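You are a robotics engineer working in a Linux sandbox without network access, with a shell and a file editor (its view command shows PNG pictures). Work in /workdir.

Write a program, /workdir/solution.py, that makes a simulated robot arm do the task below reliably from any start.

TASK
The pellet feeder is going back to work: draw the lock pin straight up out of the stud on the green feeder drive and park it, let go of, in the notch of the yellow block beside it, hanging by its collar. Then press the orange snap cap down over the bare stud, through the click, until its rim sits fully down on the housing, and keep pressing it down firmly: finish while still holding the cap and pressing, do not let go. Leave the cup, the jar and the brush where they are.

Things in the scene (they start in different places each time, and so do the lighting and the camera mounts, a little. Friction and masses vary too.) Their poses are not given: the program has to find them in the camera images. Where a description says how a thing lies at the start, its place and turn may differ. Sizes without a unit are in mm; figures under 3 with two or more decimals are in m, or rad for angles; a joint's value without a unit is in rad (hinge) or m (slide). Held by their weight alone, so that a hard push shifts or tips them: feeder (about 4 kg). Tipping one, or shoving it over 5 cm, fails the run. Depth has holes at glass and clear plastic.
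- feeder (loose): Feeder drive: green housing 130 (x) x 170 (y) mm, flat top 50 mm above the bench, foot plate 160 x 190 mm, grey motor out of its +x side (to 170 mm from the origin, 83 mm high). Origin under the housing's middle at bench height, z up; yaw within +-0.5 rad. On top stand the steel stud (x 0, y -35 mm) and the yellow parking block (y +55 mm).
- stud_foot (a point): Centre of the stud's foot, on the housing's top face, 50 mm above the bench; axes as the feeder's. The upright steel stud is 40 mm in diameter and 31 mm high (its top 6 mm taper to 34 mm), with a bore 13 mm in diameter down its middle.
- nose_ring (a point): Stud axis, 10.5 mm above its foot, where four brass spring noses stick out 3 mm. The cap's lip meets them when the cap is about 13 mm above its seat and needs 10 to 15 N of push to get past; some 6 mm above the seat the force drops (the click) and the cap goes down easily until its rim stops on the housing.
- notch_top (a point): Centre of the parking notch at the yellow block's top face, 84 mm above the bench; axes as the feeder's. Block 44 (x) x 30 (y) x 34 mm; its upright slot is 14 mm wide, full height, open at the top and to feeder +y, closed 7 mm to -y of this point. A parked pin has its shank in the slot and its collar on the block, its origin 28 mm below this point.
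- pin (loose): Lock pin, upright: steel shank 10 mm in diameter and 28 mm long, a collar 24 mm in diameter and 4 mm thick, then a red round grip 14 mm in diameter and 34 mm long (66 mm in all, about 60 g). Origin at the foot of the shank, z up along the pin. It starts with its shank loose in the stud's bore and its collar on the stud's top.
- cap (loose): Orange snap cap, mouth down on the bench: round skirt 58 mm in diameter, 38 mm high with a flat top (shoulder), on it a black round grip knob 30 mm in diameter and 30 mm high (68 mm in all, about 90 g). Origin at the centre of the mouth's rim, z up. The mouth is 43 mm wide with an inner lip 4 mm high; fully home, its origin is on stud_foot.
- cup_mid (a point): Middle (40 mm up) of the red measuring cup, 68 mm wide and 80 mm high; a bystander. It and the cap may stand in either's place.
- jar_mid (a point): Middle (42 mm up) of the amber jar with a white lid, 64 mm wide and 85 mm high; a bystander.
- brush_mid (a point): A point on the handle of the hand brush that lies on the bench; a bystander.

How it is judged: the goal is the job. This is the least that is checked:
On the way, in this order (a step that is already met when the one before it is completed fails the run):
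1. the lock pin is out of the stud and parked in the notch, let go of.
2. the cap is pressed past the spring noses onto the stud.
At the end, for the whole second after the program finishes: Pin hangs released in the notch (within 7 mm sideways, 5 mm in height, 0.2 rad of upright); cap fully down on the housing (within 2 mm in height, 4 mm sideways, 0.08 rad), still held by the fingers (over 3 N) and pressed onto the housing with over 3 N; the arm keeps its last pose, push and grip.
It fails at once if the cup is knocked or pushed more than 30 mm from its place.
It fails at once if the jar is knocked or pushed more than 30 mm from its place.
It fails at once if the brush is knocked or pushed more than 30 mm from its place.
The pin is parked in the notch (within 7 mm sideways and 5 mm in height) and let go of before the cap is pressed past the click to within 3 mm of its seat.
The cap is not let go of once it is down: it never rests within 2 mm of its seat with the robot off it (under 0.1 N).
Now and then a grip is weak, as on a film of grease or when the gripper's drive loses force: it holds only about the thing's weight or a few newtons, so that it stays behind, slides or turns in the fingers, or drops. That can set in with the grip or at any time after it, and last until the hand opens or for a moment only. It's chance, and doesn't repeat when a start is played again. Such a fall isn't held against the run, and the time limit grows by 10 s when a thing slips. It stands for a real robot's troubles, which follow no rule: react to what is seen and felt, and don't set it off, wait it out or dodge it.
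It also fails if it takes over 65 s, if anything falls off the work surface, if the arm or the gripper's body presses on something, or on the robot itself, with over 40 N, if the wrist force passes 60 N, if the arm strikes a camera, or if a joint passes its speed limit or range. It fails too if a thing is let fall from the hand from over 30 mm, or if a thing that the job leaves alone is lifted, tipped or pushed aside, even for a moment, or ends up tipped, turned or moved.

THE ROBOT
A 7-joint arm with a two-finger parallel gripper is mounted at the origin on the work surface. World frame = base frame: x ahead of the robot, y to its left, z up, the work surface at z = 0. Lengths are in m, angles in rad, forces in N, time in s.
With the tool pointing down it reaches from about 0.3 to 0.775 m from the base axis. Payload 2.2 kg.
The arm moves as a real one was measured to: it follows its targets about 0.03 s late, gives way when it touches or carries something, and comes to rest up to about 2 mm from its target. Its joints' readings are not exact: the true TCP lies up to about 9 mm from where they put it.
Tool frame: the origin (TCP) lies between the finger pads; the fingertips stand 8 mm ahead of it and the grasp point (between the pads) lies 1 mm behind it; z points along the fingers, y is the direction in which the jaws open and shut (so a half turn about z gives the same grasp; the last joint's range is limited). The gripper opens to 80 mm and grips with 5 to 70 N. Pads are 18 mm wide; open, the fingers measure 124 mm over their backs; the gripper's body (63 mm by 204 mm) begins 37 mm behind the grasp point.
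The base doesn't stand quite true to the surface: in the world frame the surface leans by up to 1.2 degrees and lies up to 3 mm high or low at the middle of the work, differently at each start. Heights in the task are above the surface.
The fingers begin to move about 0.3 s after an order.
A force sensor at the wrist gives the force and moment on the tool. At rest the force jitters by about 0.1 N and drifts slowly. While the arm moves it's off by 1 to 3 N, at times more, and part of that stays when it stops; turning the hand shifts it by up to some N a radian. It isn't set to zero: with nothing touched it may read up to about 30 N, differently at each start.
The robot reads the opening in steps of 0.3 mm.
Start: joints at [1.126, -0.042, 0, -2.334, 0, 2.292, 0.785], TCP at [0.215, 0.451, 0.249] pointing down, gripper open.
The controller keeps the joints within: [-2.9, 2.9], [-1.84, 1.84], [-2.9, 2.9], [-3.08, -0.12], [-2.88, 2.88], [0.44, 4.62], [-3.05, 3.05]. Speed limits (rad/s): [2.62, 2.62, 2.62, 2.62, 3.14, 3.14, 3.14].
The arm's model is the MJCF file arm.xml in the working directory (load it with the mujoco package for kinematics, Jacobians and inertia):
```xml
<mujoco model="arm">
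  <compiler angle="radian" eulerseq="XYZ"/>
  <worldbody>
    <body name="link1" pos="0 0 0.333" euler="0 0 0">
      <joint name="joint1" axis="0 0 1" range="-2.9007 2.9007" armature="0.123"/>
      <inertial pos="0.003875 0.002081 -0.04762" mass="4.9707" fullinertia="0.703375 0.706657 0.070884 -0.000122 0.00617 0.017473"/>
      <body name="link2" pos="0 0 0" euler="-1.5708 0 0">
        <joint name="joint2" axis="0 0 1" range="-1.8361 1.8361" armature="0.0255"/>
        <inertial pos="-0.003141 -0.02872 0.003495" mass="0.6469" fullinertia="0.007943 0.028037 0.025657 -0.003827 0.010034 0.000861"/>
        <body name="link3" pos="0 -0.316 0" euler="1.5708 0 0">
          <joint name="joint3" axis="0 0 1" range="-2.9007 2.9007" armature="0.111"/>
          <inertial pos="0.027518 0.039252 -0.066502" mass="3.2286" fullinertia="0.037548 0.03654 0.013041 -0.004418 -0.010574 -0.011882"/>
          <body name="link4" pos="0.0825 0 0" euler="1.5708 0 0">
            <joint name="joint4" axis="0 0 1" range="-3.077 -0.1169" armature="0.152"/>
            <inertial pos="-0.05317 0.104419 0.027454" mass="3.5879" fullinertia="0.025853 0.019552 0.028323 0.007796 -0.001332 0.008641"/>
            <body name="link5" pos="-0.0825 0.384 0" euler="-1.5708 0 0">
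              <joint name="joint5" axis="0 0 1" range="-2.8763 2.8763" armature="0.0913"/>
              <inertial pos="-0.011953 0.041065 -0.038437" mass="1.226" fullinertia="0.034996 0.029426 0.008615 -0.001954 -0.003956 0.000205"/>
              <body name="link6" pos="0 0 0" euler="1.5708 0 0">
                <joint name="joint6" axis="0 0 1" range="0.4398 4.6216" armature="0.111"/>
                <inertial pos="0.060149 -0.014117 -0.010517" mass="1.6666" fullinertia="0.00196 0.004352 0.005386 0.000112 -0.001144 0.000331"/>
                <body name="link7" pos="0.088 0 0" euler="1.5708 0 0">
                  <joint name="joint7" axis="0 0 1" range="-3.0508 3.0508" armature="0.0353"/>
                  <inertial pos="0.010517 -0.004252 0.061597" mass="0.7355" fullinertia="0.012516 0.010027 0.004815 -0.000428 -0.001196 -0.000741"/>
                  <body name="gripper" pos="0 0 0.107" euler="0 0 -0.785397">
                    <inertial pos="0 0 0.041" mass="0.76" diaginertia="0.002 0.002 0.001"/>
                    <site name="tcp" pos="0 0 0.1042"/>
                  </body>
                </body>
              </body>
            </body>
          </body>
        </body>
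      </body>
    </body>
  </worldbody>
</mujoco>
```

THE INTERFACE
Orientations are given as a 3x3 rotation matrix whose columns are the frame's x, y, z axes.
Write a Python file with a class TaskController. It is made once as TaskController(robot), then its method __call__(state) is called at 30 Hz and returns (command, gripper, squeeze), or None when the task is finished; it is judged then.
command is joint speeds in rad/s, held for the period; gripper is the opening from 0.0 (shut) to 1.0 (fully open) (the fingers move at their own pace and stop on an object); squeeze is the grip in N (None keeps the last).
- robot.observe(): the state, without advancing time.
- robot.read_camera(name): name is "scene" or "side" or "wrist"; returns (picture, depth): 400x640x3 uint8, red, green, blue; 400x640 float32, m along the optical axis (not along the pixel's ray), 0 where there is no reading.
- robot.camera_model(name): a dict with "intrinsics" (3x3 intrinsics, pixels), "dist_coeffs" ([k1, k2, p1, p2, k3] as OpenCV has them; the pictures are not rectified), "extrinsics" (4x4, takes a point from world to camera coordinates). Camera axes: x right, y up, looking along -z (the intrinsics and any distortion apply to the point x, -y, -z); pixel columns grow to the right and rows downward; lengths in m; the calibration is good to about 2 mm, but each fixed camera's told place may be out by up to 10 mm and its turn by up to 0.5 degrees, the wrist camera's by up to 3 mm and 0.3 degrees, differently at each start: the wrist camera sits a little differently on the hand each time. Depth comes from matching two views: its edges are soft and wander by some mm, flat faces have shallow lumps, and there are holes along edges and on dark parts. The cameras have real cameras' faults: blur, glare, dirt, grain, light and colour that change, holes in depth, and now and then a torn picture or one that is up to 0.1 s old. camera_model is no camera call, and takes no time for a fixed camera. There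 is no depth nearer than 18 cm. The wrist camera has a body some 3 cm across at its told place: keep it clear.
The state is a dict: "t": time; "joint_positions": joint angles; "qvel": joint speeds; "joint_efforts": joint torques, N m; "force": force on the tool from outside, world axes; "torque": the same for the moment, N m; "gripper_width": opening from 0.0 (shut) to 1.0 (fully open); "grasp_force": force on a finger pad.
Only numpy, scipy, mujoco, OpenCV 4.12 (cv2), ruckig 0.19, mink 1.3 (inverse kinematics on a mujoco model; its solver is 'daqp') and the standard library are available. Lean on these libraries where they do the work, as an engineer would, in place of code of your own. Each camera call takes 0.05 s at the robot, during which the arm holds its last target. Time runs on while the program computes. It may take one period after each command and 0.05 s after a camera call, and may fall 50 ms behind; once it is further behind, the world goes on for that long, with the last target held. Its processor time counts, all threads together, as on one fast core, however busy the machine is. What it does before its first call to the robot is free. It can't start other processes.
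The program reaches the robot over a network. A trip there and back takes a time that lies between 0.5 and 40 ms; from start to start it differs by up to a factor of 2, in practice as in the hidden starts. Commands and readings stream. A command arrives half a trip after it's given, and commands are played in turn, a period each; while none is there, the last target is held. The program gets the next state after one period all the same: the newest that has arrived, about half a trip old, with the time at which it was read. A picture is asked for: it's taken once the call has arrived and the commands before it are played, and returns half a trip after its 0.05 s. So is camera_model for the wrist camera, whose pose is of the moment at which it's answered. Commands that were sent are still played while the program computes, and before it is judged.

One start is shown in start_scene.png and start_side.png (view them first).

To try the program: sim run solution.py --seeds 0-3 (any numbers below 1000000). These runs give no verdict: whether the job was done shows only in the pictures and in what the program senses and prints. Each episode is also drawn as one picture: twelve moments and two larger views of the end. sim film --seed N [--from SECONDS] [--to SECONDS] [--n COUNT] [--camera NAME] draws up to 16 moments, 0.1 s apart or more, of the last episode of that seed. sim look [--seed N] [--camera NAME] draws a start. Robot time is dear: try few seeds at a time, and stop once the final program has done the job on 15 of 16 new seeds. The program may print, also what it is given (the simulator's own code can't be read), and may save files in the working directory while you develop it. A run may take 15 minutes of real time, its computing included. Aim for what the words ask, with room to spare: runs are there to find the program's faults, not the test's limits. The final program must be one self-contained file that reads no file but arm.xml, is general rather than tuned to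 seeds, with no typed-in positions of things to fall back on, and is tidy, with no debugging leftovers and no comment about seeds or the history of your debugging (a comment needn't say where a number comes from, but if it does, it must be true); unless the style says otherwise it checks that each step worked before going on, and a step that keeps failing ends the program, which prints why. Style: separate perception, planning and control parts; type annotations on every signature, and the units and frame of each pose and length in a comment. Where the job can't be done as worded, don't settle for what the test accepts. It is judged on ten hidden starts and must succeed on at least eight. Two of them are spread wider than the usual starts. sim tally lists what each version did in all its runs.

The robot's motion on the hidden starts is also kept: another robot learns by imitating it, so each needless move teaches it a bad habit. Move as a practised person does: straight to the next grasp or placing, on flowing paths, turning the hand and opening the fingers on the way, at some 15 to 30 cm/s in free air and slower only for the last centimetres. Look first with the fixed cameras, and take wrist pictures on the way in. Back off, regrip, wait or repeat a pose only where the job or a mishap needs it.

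```bash
cd /workdir; ls -la; sim --help; nproc; python -V
```

View /workdir/start_scene.png

View /workdir/start_side.png

```text
total 560
drwxr-xr-x  3 agent agent   4096 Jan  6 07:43 .
drwxr-xr-x 23 root  root    4096 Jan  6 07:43 ..
-rw-r--r--  1 agent agent   2539 Jan  1  1970 arm.xml
drwxr-xr-x  2 agent agent   4096 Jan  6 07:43 pics
-rw-r--r--  1 agent agent 266854 Jan  1  1970 start_scene.png
-rw-r--r--  1 agent agent 285098 Jan  1  1970 start_side.png
usage: sim [-h] {run,look,film,tally} ...

positional arguments:
  {run,look,film,tally}

options:
  -h, --help            show this help message and exit
4
Python 3.13.15
```

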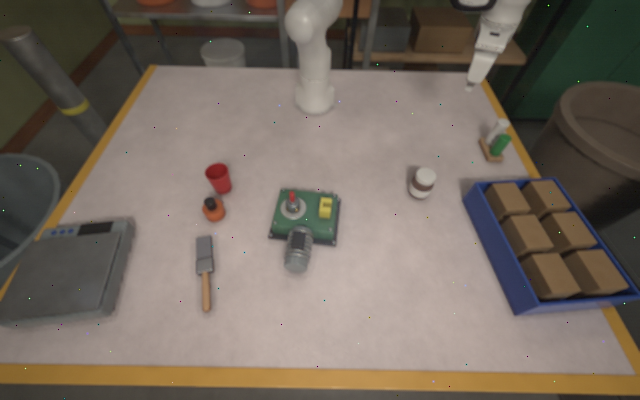

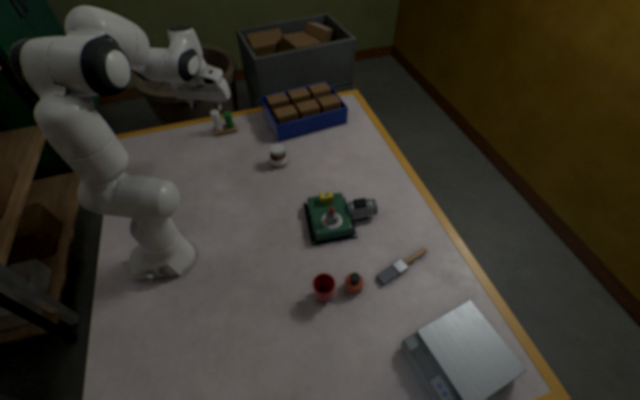

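```bash
cd /workdir; for c in run look film tally; do sim $c --help; done; ls pics; pip list 2>/dev/null
```

```bash
cd /workdir; sim look --seed 1 --camera wrist; sim look --seed 1; sim look --seed 2; ls pics
```

```text
usage: sim run [-h] [--seeds SEEDS] [--film] program

positional arguments:
  program

options:
  -h, --help     show this help message and exit
  --seeds SEEDS
  --film
usage: sim look [-h] [--seed SEED] [--camera CAMERA]

options:
  -h, --help       show this help message and exit
  --seed SEED
  --camera CAMERA
usage: sim film [-h] [--seed SEED] [--from START] [--to STOP] [--n N]
                [--camera CAMERA]

options:
  -h, --help       show this help message and exit
  --seed SEED
  --from START
  --to STOP
  --n N
  --camera CAMERA
usage: sim tally [-h] [program]

positional arguments:
  program

options:
  -h, --help  show this help message and exit
```

```text
picture: /workdir/pics/look_1.png
picture: /workdir/pics/look_2.png
picture: /workdir/pics/look_3.png
look_1.png
look_2.png
look_3.png
```

View /workdir/pics/look_1.png

View /workdir/pics/look_2.png

View /workdir/pics/look_3.png

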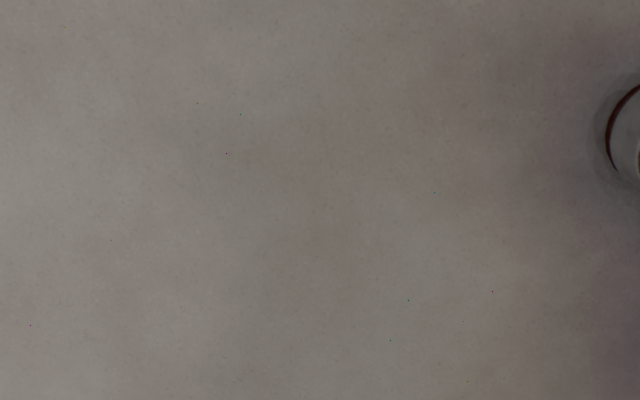

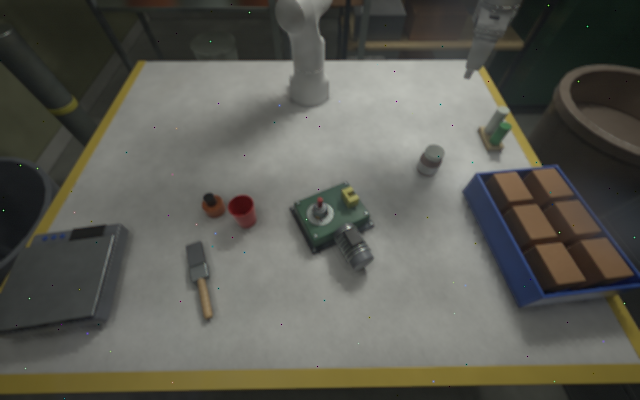

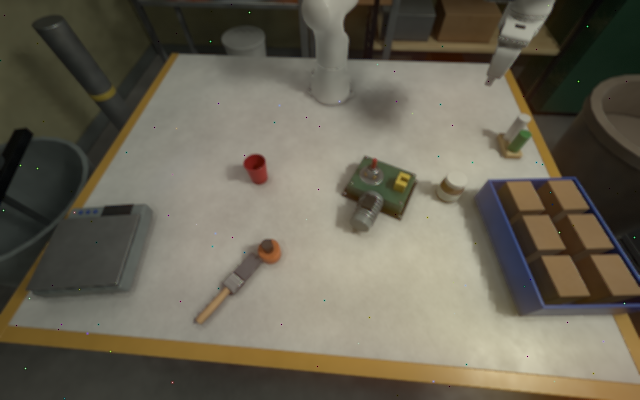

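```bash
cd /workdir; mkdir -p dev data; cat > dev/grab.py <<'E'
import numpy as np, pickle, time, os
class TaskController:
    def __init__(s, robot):
        s.r=robot
    def __call__(s, st):
        d={'state':st}
        for n in ('scene','side','wrist'):
            d[n]=[s.r.read_camera(n) for _ in range(2)]
            d[n+'_m']=s.r.camera_model(n)
        print(st, s.r.observe()['t'])
        i=len([f for f in os.listdir('/workdir/data') if f.startswith('g')])
        pickle.dump(d,open('/workdir/data/g%d_%d.pkl'%(i,int(abs(st['force'][0])*1000)),'wb'))
        if i==0:
            for n in ('scene','side','wrist'): print(d[n+'_m'])
        return None
E
time sim run dev/grab.py --seeds 0-7; ls data pics
```

```text
seed 0: ran (1.62 s)
  peaks (forces smoothed over 0.04 s; joint_speed as a share of its limit): {'wrist_N': 0.04, 'joint_speed': 0.0}
  printed:
    {'t': 0.0, 'joint_positions': array([ 1.12589024e+00, -4.27737140e-02,  1.18481451e-04, -2.33615229e+00,
           -4.67826079e-06,  2.29223351e+00,  7.85418331e-01]), 'qvel': array([-0.00149102, -0.00113115, -0.00117061,  0.00022099,  0.00107677,
            0.00218732,  0.00015   ]), 'joint_efforts': array([ -0.14217708, -27.07036776,  -0.18186088,  21.47933365,
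             0.47798282,   2.50526374,  -0.06908185]), 'force': array([  7.90536811,  15.19882651, -25.45833395]), 'torque': array([ 0.3401607 , -0.455228  , -0.16927153]), 'grasp_force': 0.0, 'gripper_width': 1.0008819875776398} 0.325
seed 1: ran (1.62 s)
  peaks (forces smoothed over 0.04 s; joint_speed as a share of its limit): {'wrist_N': 0.07, 'joint_speed': 0.0}
  printed:
    {'t': 0.0, 'joint_positions': array([ 1.12590040e+00, -4.27568565e-02,  1.05003395e-04, -2.33615933e+00,
            2.30852961e-07,  2.29226032e+00,  7.85395176e-01]), 'qvel': array([-0.0012465 , -0.00041708,  0.00134045,  0.00054392,  0.00055333,
            0.0013782 ,  0.00058842]), 'joint_efforts': array([ -0.41199243, -26.65467247,  -0.45630607,  21.67025025,
             0.49283636,   2.53864896,  -0.06961781]), 'force': array([  2.26465791, -14.48612738,  -6.56468511]), 'torque': array([-0.14771715,  0.04902498, -0.18622924]), 'grasp_force': 0.0, 'gripper_width': 1.0008819875776398} 0.325
seed 2: ran (1.62 s)
  peaks (forces smoothed over 0.04 s; joint_speed as a share of its limit): {'wrist_N': 0.04, 'joint_speed': 0.0}
  printed:
    {'t': 0.0, 'joint_positions': array([ 1.12591760e+00, -4.27638630e-02,  1.09785078e-04, -2.33615422e+00,
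           -1.43784563e-05,  2.29227399e+00,  7.85402842e-01]), 'qvel': array([ 8.60878792e-04,  4.47258899e-04,  9.43424939e-04, -1.95613059e-04,
            1.14934863e-03,  7.40200384e-04,  9.92960050e-05]), 'joint_efforts': array([ -0.07587298, -27.16310017,  -0.11899074,  21.43556348,
             0.47686049,   2.49833027,  -0.0742708 ]), 'force': array([ -0.59102184,  -5.52287657, -21.8467606 ]), 'torque': array([ 0.22087096,  0.28916009, -0.08123806]), 'grasp_force': 0.0, 'gripper_width': 1.0008819875776398} 0.325
    {'intrinsics': array([[280.59259259,   0.        , 319.5       ],
           [  0.        , 280.59259259, 199.5       ],
           [  0.        ,   0.        ,   1.        ]]), 'dist_coeffs': array([ 0.003 , -0.0001,  0.    ,  0.    ,  0.    ]), 'extrinsics': array([[-0.08210546,  0.99660662,  0.00582546,  0.03444743],
           [-0.84051367, -0.07238427,  0.53693323,  0.42682756],
           [ 0.53553288,  0.03918877,  0.84360463, -1.11945212],
           [ 0.        ,  0.        ,  0.        ,  1.        ]])}
    {'intrinsics': array([[332.28571429,   0.        , 324.64285714],
           [  0.        , 332.28571429, 200.92857143],
           [  0.        ,   0.        ,   1.        ]]), 'dist_coeffs': array([-0.0238,  0.    ,  0.    ,  0.    ,  0.    ]), 'extrinsics': array([[ 0.93453972, -0.35574543,  0.00898279, -0.52584231],
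           [ 0.26643716,  0.71621486,  0.64501746, -0.204548  ],
           [-0.23589562, -0.60040109,  0.76411503, -1.07688917],
           [ 0.        ,  0.        ,  0.        ,  1.        ]])}
    {'intrinsics': array([[606.6,   0. , 328.2],
           [  0. , 606.6, 203.1],
           [  0. ,   0. ,   1. ]]), 'dist_coeffs': array([0.0331, 0.    , 0.    , 0.    , 0.    ]), 'extrinsics': array([[ 0.90287612, -0.4298989 , -0.00128442,  0.00976638],
           [ 0.3980005 ,  0.83700487, -0.37552423, -0.41362135],
           [ 0.16251252,  0.33854066,  0.92681169, -0.52715205],
           [ 0.        ,  0.        ,  0.        ,  1.        ]])}
seed 3: ran (1.63 s)
  peaks (forces smoothed over 0.04 s; joint_speed as a share of its limit): {'wrist_N': 0.04, 'joint_speed': 0.0}
  printed:
    {'t': 0.0, 'joint_positions': array([ 1.12590654e+00, -4.27659273e-02,  9.85795025e-05, -2.33615544e+00,
            1.17840957e-05,  2.29225893e+00,  7.85406728e-01]), 'qvel': array([ 0.00017867,  0.00047734, -0.00053924, -0.00081462, -0.00014868,
           -0.00085898, -0.00020949]), 'joint_efforts': array([  0.41962352, -27.15129173,   0.38987124,  21.43153907,
             0.47076603,   2.50101061,  -0.06810824]), 'force': array([ 7.17290976, -0.01683914,  0.69330252]), 'torque': array([ 0.00061697, -0.09985608, -0.05634845]), 'grasp_force': 0.0, 'gripper_width': 1.0008819875776398} 0.3333
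seed 4: ran (1.63 s)
  peaks (forces smoothed over 0.04 s; joint_speed as a share of its limit): {'wrist_N': 0.03, 'joint_speed': 0.0}
  printed:
    {'t': 0.0, 'joint_positions': array([ 1.12590481e+00, -4.27567040e-02,  1.06344122e-04, -2.33614086e+00,
            1.97144800e-06,  2.29225329e+00,  7.85381188e-01]), 'qvel': array([-0.0004674 , -0.0003352 , -0.00035968,  0.00132981,  0.00117994,
           -0.00033572,  0.00010572]), 'joint_efforts': array([ -0.26546636, -26.66216396,  -0.31224783,  21.66764493,
             0.48565114,   2.54379464,  -0.07618859]), 'force': array([-17.86536847,  -1.5051417 ,  -5.39772984]), 'torque': array([ 0.02832193,  0.54656731, -0.18301311]), 'grasp_force': 0.0, 'gripper_width': 1.0008819875776398} 0.3333
seed 5: ran (1.63 s)
  peaks (forces smoothed over 0.04 s; joint_speed as a share of its limit): {'wrist_N': 0.04, 'joint_speed': 0.0}
  printed:
    {'t': 0.0, 'joint_positions': array([ 1.12590740e+00, -4.27765183e-02,  1.03452789e-04, -2.33617315e+00,
            3.93769790e-06,  2.29224319e+00,  7.85377773e-01]), 'qvel': array([-0.00070454, -0.00170112,  0.0003104 , -0.00037736,  0.00040587,
           -0.00148181, -0.00080329]), 'joint_efforts': array([ -0.20360712, -27.19693082,  -0.24968107,  21.41422199,
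             0.47464534,   2.49480207,  -0.0668885 ]), 'force': array([  3.47994619, -17.87757134,  -3.4949044 ]), 'torque': array([-1.08019609, -0.35062333,  0.74218539]), 'grasp_force': 0.0, 'gripper_width': 1.0008819875776398} 0.3333
seed 6: ran (1.62 s)
  peaks (forces smoothed over 0.04 s; joint_speed as a share of its limit): {'wrist_N': 0.03, 'joint_speed': 0.0}
  printed:
    {'t': 0.0, 'joint_positions': array([ 1.12588830e+00, -4.27726351e-02,  1.05523297e-04, -2.33615663e+00,
           -1.64444679e-05,  2.29226924e+00,  7.85397849e-01]), 'qvel': array([ 5.30104458e-05, -5.85993262e-04, -6.78453528e-04,  7.80260625e-04,
            3.13504193e-04, -7.54491760e-04,  1.30071050e-04]), 'joint_efforts': array([ -0.39839293, -26.77211173,  -0.45049429,  21.61285999,
             0.482246  ,   2.53071506,  -0.07285434]), 'force': array([-7.93570979, 20.22434681,  2.25172666]), 'torque': array([0.53971005, 0.20373627, 0.0735702 ]), 'grasp_force': 0.0, 'gripper_width': 1.0008819875776398} 0.325
seed 7: ran (1.63 s)
  peaks (forces smoothed over 0.04 s; joint_speed as a share of its limit): {'wrist_N': 0.03, 'joint_speed': 0.0}
  printed:
    {'t': 0.0, 'joint_positions': array([ 1.12589339e+00, -4.27649378e-02,  1.00476002e-04, -2.33617853e+00,
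            2.58296369e-07,  2.29224701e+00,  7.85397347e-01]), 'qvel': array([ 5.65857420e-05, -7.86242664e-05,  1.12935144e-03, -8.50154494e-04,
            5.24190264e-04,  7.59281020e-04, -4.96839677e-04]), 'joint_efforts': array([ 5.35842916e-02, -2.72697355e+01,  3.94358074e-04,  2.13914187e+01,
            4.70777812e-01,  2.48439282e+00, -6.84933840e-02]), 'force': array([  4.25014571, -14.20413787,   1.57340437]), 'torque': array([-0.31126039, -0.08600537,  0.00817568]), 'grasp_force': 0.0, 'gripper_width': 1.0008819875776398} 0.3333
8 run
data:
g0_591.pkl
g1_2264.pkl
g2_7172.pkl
g3_7905.pkl
g4_17865.pkl
g5_3479.pkl
g6_7935.pkl
g7_4250.pkl

pics:
look_1.png
look_2.png
look_3.png

real	0m11.670s
user	0m0.021s
sys	0m0.009s
```

```bash
cd /workdir; cat > dev/v.py <<'E'
import numpy as np, pickle, glob, cv2, mujoco
np.set_printoptions(precision=4,suppress=True)
m=mujoco.MjModel.from_xml_path('arm.xml');d=mujoco.MjData(m)
rows=[]
for f in sorted(glob.glob('data/g*.pkl')):
    D=pickle.load(open(f,'rb'))
    d.qpos[:]=D['state']['joint_positions'];mujoco.mj_kinematics(m,d)
    T=np.eye(4);T[:3,:3]=d.site_xmat[0].reshape(3,3);T[:3,3]=d.site_xpos[0]
    C=np.linalg.inv(T)@np.linalg.inv(D['wrist_m']['extrinsics'])
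    if not rows: print(T);print(C)
    print(C[:3,3],C[:3,2],np.linalg.inv(D['scene_m']['extrinsics'])[:3,3],np.linalg.inv(D['side_m']['extrinsics'])[:3,3],D['wrist_m']['intrinsics'][0])
    row=[]
    for n in ('scene','side'):
        im,z=D[n][0];M=D[n+'_m']
        u,v=np.meshgrid(np.arange(640),np.arange(400))
        r=cv2.undistortPoints(np.stack([u,v],-1).reshape(-1,1,2).astype(np.float32),M['intrinsics'],M['dist_coeffs']).reshape(400,640,2)
        P=np.stack([r[...,0]*z,-r[...,1]*z,-z],-1);E=np.linalg.inv(M['extrinsics']);W=P@E[:3,:3].T+E[:3,3]
        h=cv2.applyColorMap(np.clip((W[...,2]+.02)/.14*255,0,255).astype(np.uint8),cv2.COLORMAP_TURBO);h[z==0]=0
        sl=(slice(130,330),slice(160,480))
        row+=[im[...,::-1][sl],h[sl]]
    rows.append(cv2.resize(np.hstack(row),None,fx=1.5,fy=1.5))
cv2.imwrite('pics/a.png',np.vstack(rows[:4]));cv2.imwrite('pics/b.png',np.vstack(rows[4:]))
E
python dev/v.py
```

View /workdir/pics/a.png

View /workdir/pics/b.png

```text
[[ 0.4302  0.9027 -0.0005  0.2148]
 [ 0.9027 -0.4302 -0.001   0.4507]
 [-0.0011  0.     -1.      0.2489]
 [ 0.      0.      0.      1.    ]]
[[ 0.0004  0.9272  0.3745  0.0819]
 [ 1.     -0.0008  0.0011 -0.0096]
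 [ 0.0013  0.3745 -0.9272 -0.0845]
 [ 0.      0.      0.      1.    ]]
[ 0.0819 -0.0096 -0.0845] [ 0.3745  0.0011 -0.9272] [0.9611 0.0404 0.715 ] [ 0.2919 -0.6871  0.9595] [606.6   0.  328.2]
[ 0.0819 -0.0096 -0.0845] [ 0.3745  0.001  -0.9272] [0.9615 0.0215 0.6827] [ 0.3136 -0.6791  0.9527] [606.6   0.  328.2]
[ 0.0819 -0.0096 -0.0845] [ 0.3745  0.001  -0.9272] [0.9499 0.0317 0.7213] [ 0.2592 -0.6717  0.9242] [606.6   0.  328.2]
[ 0.0819 -0.0096 -0.0845] [ 0.3745  0.001  -0.9272] [0.9458 0.0328 0.7347] [ 0.2985 -0.7044  0.9281] [606.6   0.  328.2]
[ 0.0819 -0.0096 -0.0845] [ 0.3745  0.001  -0.9272] [0.9697 0.0622 0.7162] [ 0.3247 -0.7052  0.971 ] [606.6   0.  328.2]
[ 0.0819 -0.0096 -0.0845] [ 0.3745  0.001  -0.9272] [0.9541 0.019  0.7152] [ 0.2791 -0.7002  0.9429] [606.6   0.  328.2]
[ 0.0819 -0.0096 -0.0845] [ 0.3745  0.001  -0.9272] [0.9585 0.036  0.7205] [ 0.3103 -0.693   0.9531] [606.6   0.  328.2]
[ 0.0819 -0.0096 -0.0845] [ 0.3744  0.001  -0.9272] [0.9323 0.0158 0.6955] [ 0.2699 -0.7115  0.9434] [606.6   0.  328.2]
```

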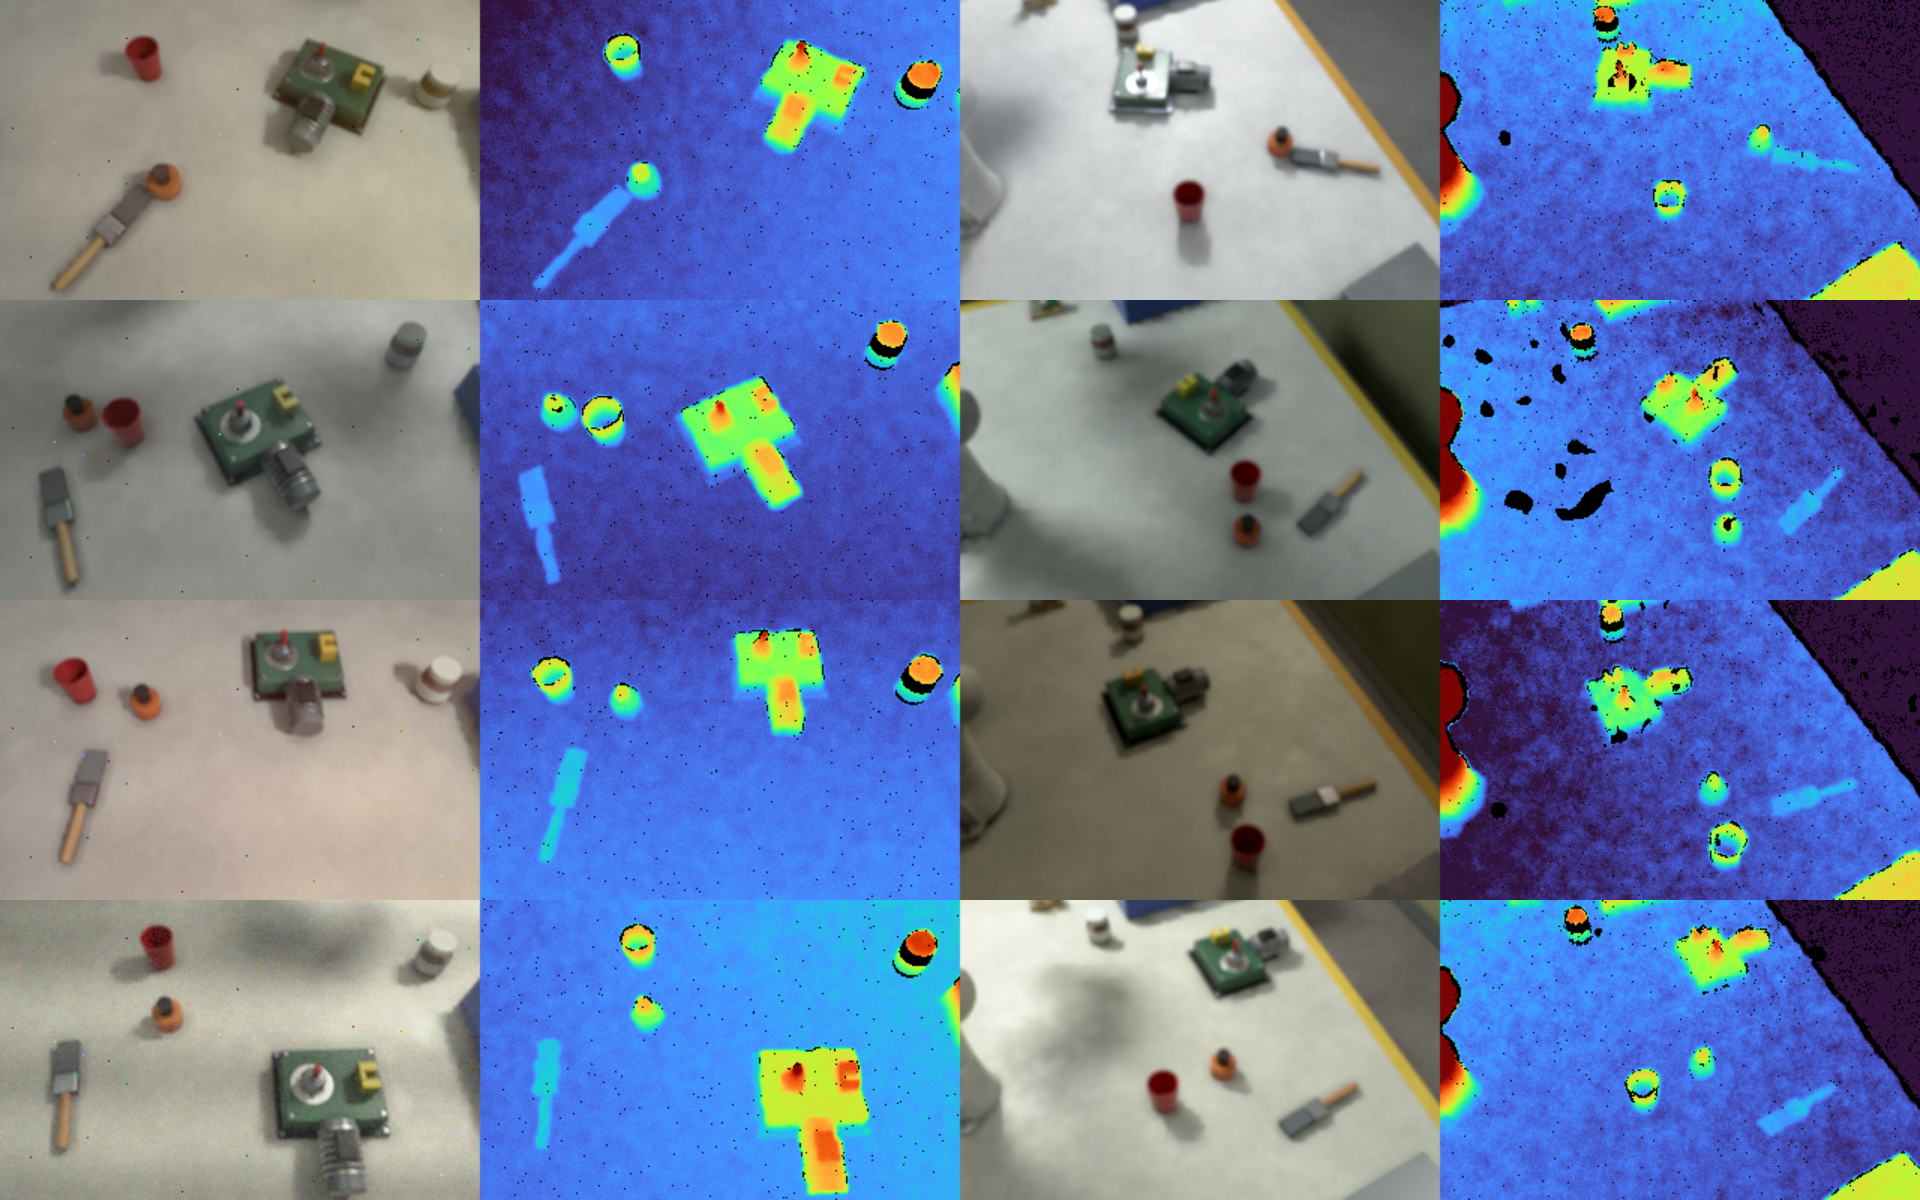

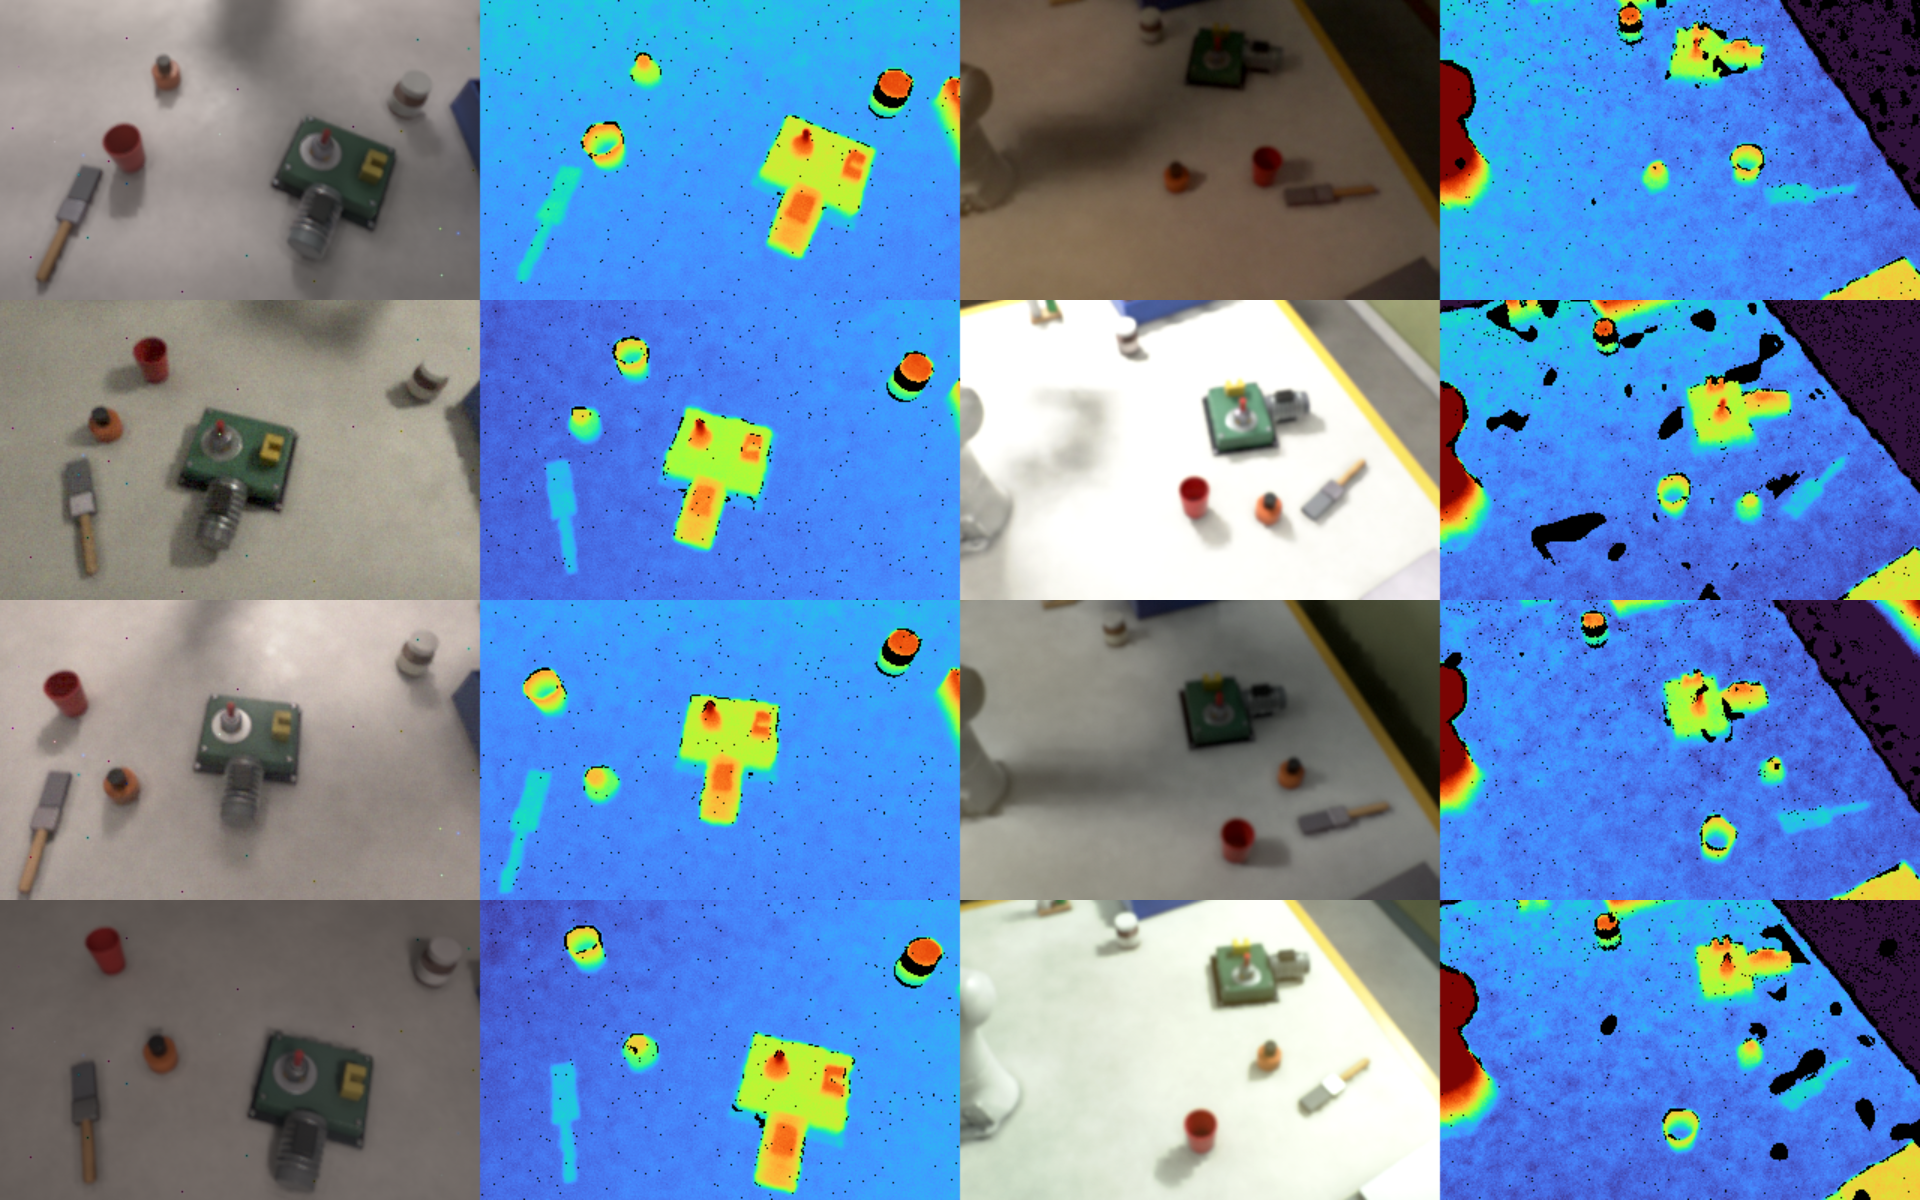

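```bash
cd /workdir; cat > dev/p1.py <<'E'
from __future__ import annotations

from dataclasses import dataclass, field
from typing import Any, Callable, Generator, Optional

import cv2
import mink
import mujoco
import numpy as np
import ruckig
from scipy.optimize import least_squares
from scipy.spatial.transform import Rotation

cv2.setNumThreads(1)
Array = np.ndarray
DT = 1.0 / 30.0
UP = np.array([0.0, 0.0, 1.0])

def rot_z(a): return Rotation.from_rotvec([0,0,a]).as_matrix()

class Lens:
    def __init__(self, model):
        self.matrix=np.asarray(model['intrinsics'],float); self.dist=np.asarray(model['dist_coeffs'],float)
        grid=np.stack(np.meshgrid(np.arange(640),np.arange(400)),-1).astype(np.float32)
        flat=cv2.undistortPoints(grid.reshape(-1,1,2),self.matrix,self.dist).reshape(400,640,2)
        self.rays=np.dstack([flat[...,0],-flat[...,1],-np.ones((400,640),np.float32)])

def survey(im,z,M):
    L=Lens(M);E=np.linalg.inv(M['extrinsics'])
    W=(L.rays*z[...,None])@E[:3,:3].T+E[:3,3]
    ok=(z>0)&(W[...,0]>.2)&(W[...,0]<.85)&(abs(W[...,1])<.5)
    P=W[ok];C=cv2.medianBlur(im,3)[ok].astype(float)
    A=np.c_[P[:,:2],np.ones(len(P))];c=np.array([0,0,np.median(P[:,2])])
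    for tol in (.02,.01,.005):
        k=abs(P[:,2]-A@c)<tol;c=np.linalg.lstsq(A[k][::5],P[k,2][::5],rcond=None)[0]
    h=P[:,2]-A@c
    C=C/np.median(C[k],0)
    return P,h,C,c
def coarse(im,z,M):
    P,h,C,c=survey(im,z,M)
    hsv=cv2.cvtColor(C[None].astype(np.float32),cv2.COLOR_RGB2HSV)[0]
    g=(hsv[:,0]>80)&(hsv[:,0]<180)&(hsv[:,1]>.12)&(abs(h-.05)<.008)
    m=np.median(P[g,:2],0);g&=np.linalg.norm(P[:,:2]-m,axis=1)<.13
    r=cv2.minAreaRect(P[g,:2].astype(np.float32))
    yaw=(np.radians(r[2])+np.pi/4)%(np.pi/2)-np.pi/4
    o=(hsv[:,0]>10)&(hsv[:,0]<35)&(hsv[:,1]>.45)&(h>.025)&(h<.045)&(P[:,1]<.1)
    return np.array(r[0]),yaw,np.median(P[o,:2],0),c,r[1],o.sum()

class Arm:
    def __init__(s,q):
        s.model=mujoco.MjModel.from_xml_path('arm.xml');s.cfg=mink.Configuration(s.model,q.copy());s.data=mujoco.MjData(s.model)
        s.task=mink.FrameTask('tcp','site',1.0,0.3,lm_damping=0)
        s.post=mink.PostureTask(s.model,cost=[0,0,.01,0,0,0,0],gain=.05);s.post.set_target(np.zeros(7))
        s.lim=[mink.ConfigurationLimit(s.model),mink.VelocityLimit(s.model,{f'joint{i+1}':2.0 for i in range(7)})]
    def fk(s,q):
        s.data.qpos[:]=q;mujoco.mj_kinematics(s.model,s.data);return s.data.site_xpos[0].copy(),s.data.site_xmat[0].reshape(3,3).copy()
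    def step(s,p,R):
        s.task.set_target(mink.SE3.from_rotation_and_translation(mink.SO3.from_matrix(R),p))
        v=mink.solve_ik(s.cfg,[s.task,s.post],DT,'daqp',damping=1e-8,limits=s.lim);s.cfg.integrate_inplace(v,DT);return v
E
cat > dev/t1.py <<'E'
exec(open('dev/p1.py').read())
import glob,pickle
for f in sorted(glob.glob('data/g*.pkl')):
    D=pickle.load(open(f,'rb'))
    for n in ('scene','side'): print(*[np.round(x,3) for x in coarse(*D[n][0],D[n+'_m'])])
E
python dev/t1.py
cat dev/p1.py > dev/e1.py; cat >> dev/e1.py <<'E'
import pickle
class TaskController:
    def __init__(s,r):
        s.r=r;s.st=r.observe();s.arm=Arm(s.st['joint_positions']);s.p,s.R=s.arm.fk(s.st['joint_positions']);s.g=s.run();s.log=[];s.pics=[];s.grip=1.0
        s.id=int(abs(s.st['force'][0])*10)
    def move(s,p,R,T):
        p0,R0=s.p,s.R;w=Rotation.from_matrix(R@R0.T).as_rotvec();n=int(T/DT)
        for i in range(1,n+1):
            u=i/n;u=u**3*(10-15*u+6*u*u);s.p=p0+(p-p0)*u;s.R=Rotation.from_rotvec(w*u).as_matrix()@R0
            yield s.arm.step(s.p,s.R)
    def wait(s,T):
        for i in range(int(T/DT)): yield s.arm.step(s.p,s.R)
    def pic(s,tag):
        im,z=s.r.read_camera('wrist');st=s.r.observe();M=s.r.camera_model('wrist');s.pics.append((tag,im,z,M,st))
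    def run(s):
        im,z=s.r.read_camera('scene');f,yaw,cap,c,_,_=coarse(im,z,s.r.camera_model('scene'))
        R=rot_z(yaw)@np.diag([1,-1,-1.]);stud=np.r_[f,0]+rot_z(yaw)@[0,-.035,0];s.grip=.5
        yield from s.move(stud+[0,0,.21],R,2.6);s.pic('f0');yield from s.wait(.2);s.pic('f1')
        yield from s.move(stud+[0,0,.16],R,.7);yield from s.wait(.2);s.pic('f2')
        R=np.diag([1,-1,-1.])
        yield from s.move(np.r_[cap,.16],R,1.8);yield from s.wait(.2);s.pic('c1')
        yield from s.move(np.r_[cap,.12],R,.7);yield from s.wait(.2);s.pic('c2')
        pickle.dump(dict(log=s.log,pics=s.pics,coarse=(f,yaw,cap,c)),open(f'/workdir/data/w{s.id}.pkl','wb'))
    def __call__(s,st):
        s.st=st;v=next(s.g,None)
        if v is None: return None
        s.log.append((st,s.arm.cfg.q.copy(),s.p.copy()))
        return v,s.grip,20
E
sim run dev/e1.py --seeds 0-3
```

```text
[0.451 0.188] -0.419 [ 0.7   -0.103] [ 0.003  0.022 -0.009] [0.165 0.132] 222
[0.412 0.119] -0.544 [ 0.689 -0.124] [ 0.01   0.018 -0.005] [0.008 0.07 ] 100
[0.555 0.061] 0.46 [ 0.538 -0.257] [-0.015  0.003  0.001] [0.131 0.167] 173
[0.57  0.063] 0.462 [ 0.51  -0.289] [-0.021 -0.003  0.008] [0.177 0.168] 143
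[0.414 0.122] 0.063 [ 0.539 -0.167] [ 0.022  0.003 -0.015] [0.131 0.166] 170
[0.419 0.12 ] 0.068 [ 0.515 -0.194] [ 0.021 -0.002 -0.02 ] [0.131 0.168] 152
[0.67  0.183] 0.093 [ 0.551 -0.111] [-0.006  0.017  0.01 ] [0.129 0.164] 158
[0.671 0.185] 0.091 [ 0.53  -0.131] [-0.008  0.015  0.003] [0.138 0.166] 120
[0.62  0.215] -0.43 [ 0.438 -0.117] [-0.017 -0.002  0.019] [0.169 0.14 ] 53
[0.615 0.205] -0.411 [ 0.407 -0.14 ] [-0.016  0.001  0.013] [0.166 0.137] 140
[0.65  0.011] -0.191 [ 0.596 -0.225] [-0.004  0.014  0.004] [0.168 0.179] 183
[0.62  0.017] -0.21 [ 0.564 -0.247] [-0.     0.022  0.004] [0.171 0.128] 134
[0.578 0.053] -0.123 [ 0.692 -0.161] [-0.011  0.004  0.013] [0.166 0.13 ] 171
[0.575 0.058] -0.155 [ 0.67 -0.18] [-0.009  0.002  0.005] [0.17  0.132] 109
[0.669 0.136] -0.253 [ 0.631 -0.12 ] [0.004 0.019 0.001] [0.167 0.133] 189
[0.664 0.132] -0.247 [ 0.596 -0.151] [ 0.011  0.017 -0.001] [0.171 0.126] 147
seed 0: ran (8.29 s, 0.05 s of it while the program computed)
  peaks (forces smoothed over 0.04 s; joint_speed as a share of its limit): {'wrist_N': 1.29, 'joint_speed': 0.29}
seed 1: ran (8.29 s, 0.06 s of it while the program computed)
  peaks (forces smoothed over 0.04 s; joint_speed as a share of its limit): {'wrist_N': 1.3, 'joint_speed': 0.33}
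seed 2: ran (8.28 s, 0.05 s of it while the program computed)
  peaks (forces smoothed over 0.04 s; joint_speed as a share of its limit): {'wrist_N': 1.27, 'joint_speed': 0.41}
seed 3: ran (8.34 s, 0.05 s of it while the program computed)
  peaks (forces smoothed over 0.04 s; joint_speed as a share of its limit): {'wrist_N': 1.26, 'joint_speed': 0.28}
seed 0 drawn, picture: /workdir/pics/film_12_0.png
seed 1 drawn, picture: /workdir/pics/film_12_1.png
seed 2 drawn, picture: /workdir/pics/film_12_2.png
seed 3 drawn, picture: /workdir/pics/film_12_3.png
4 run
```

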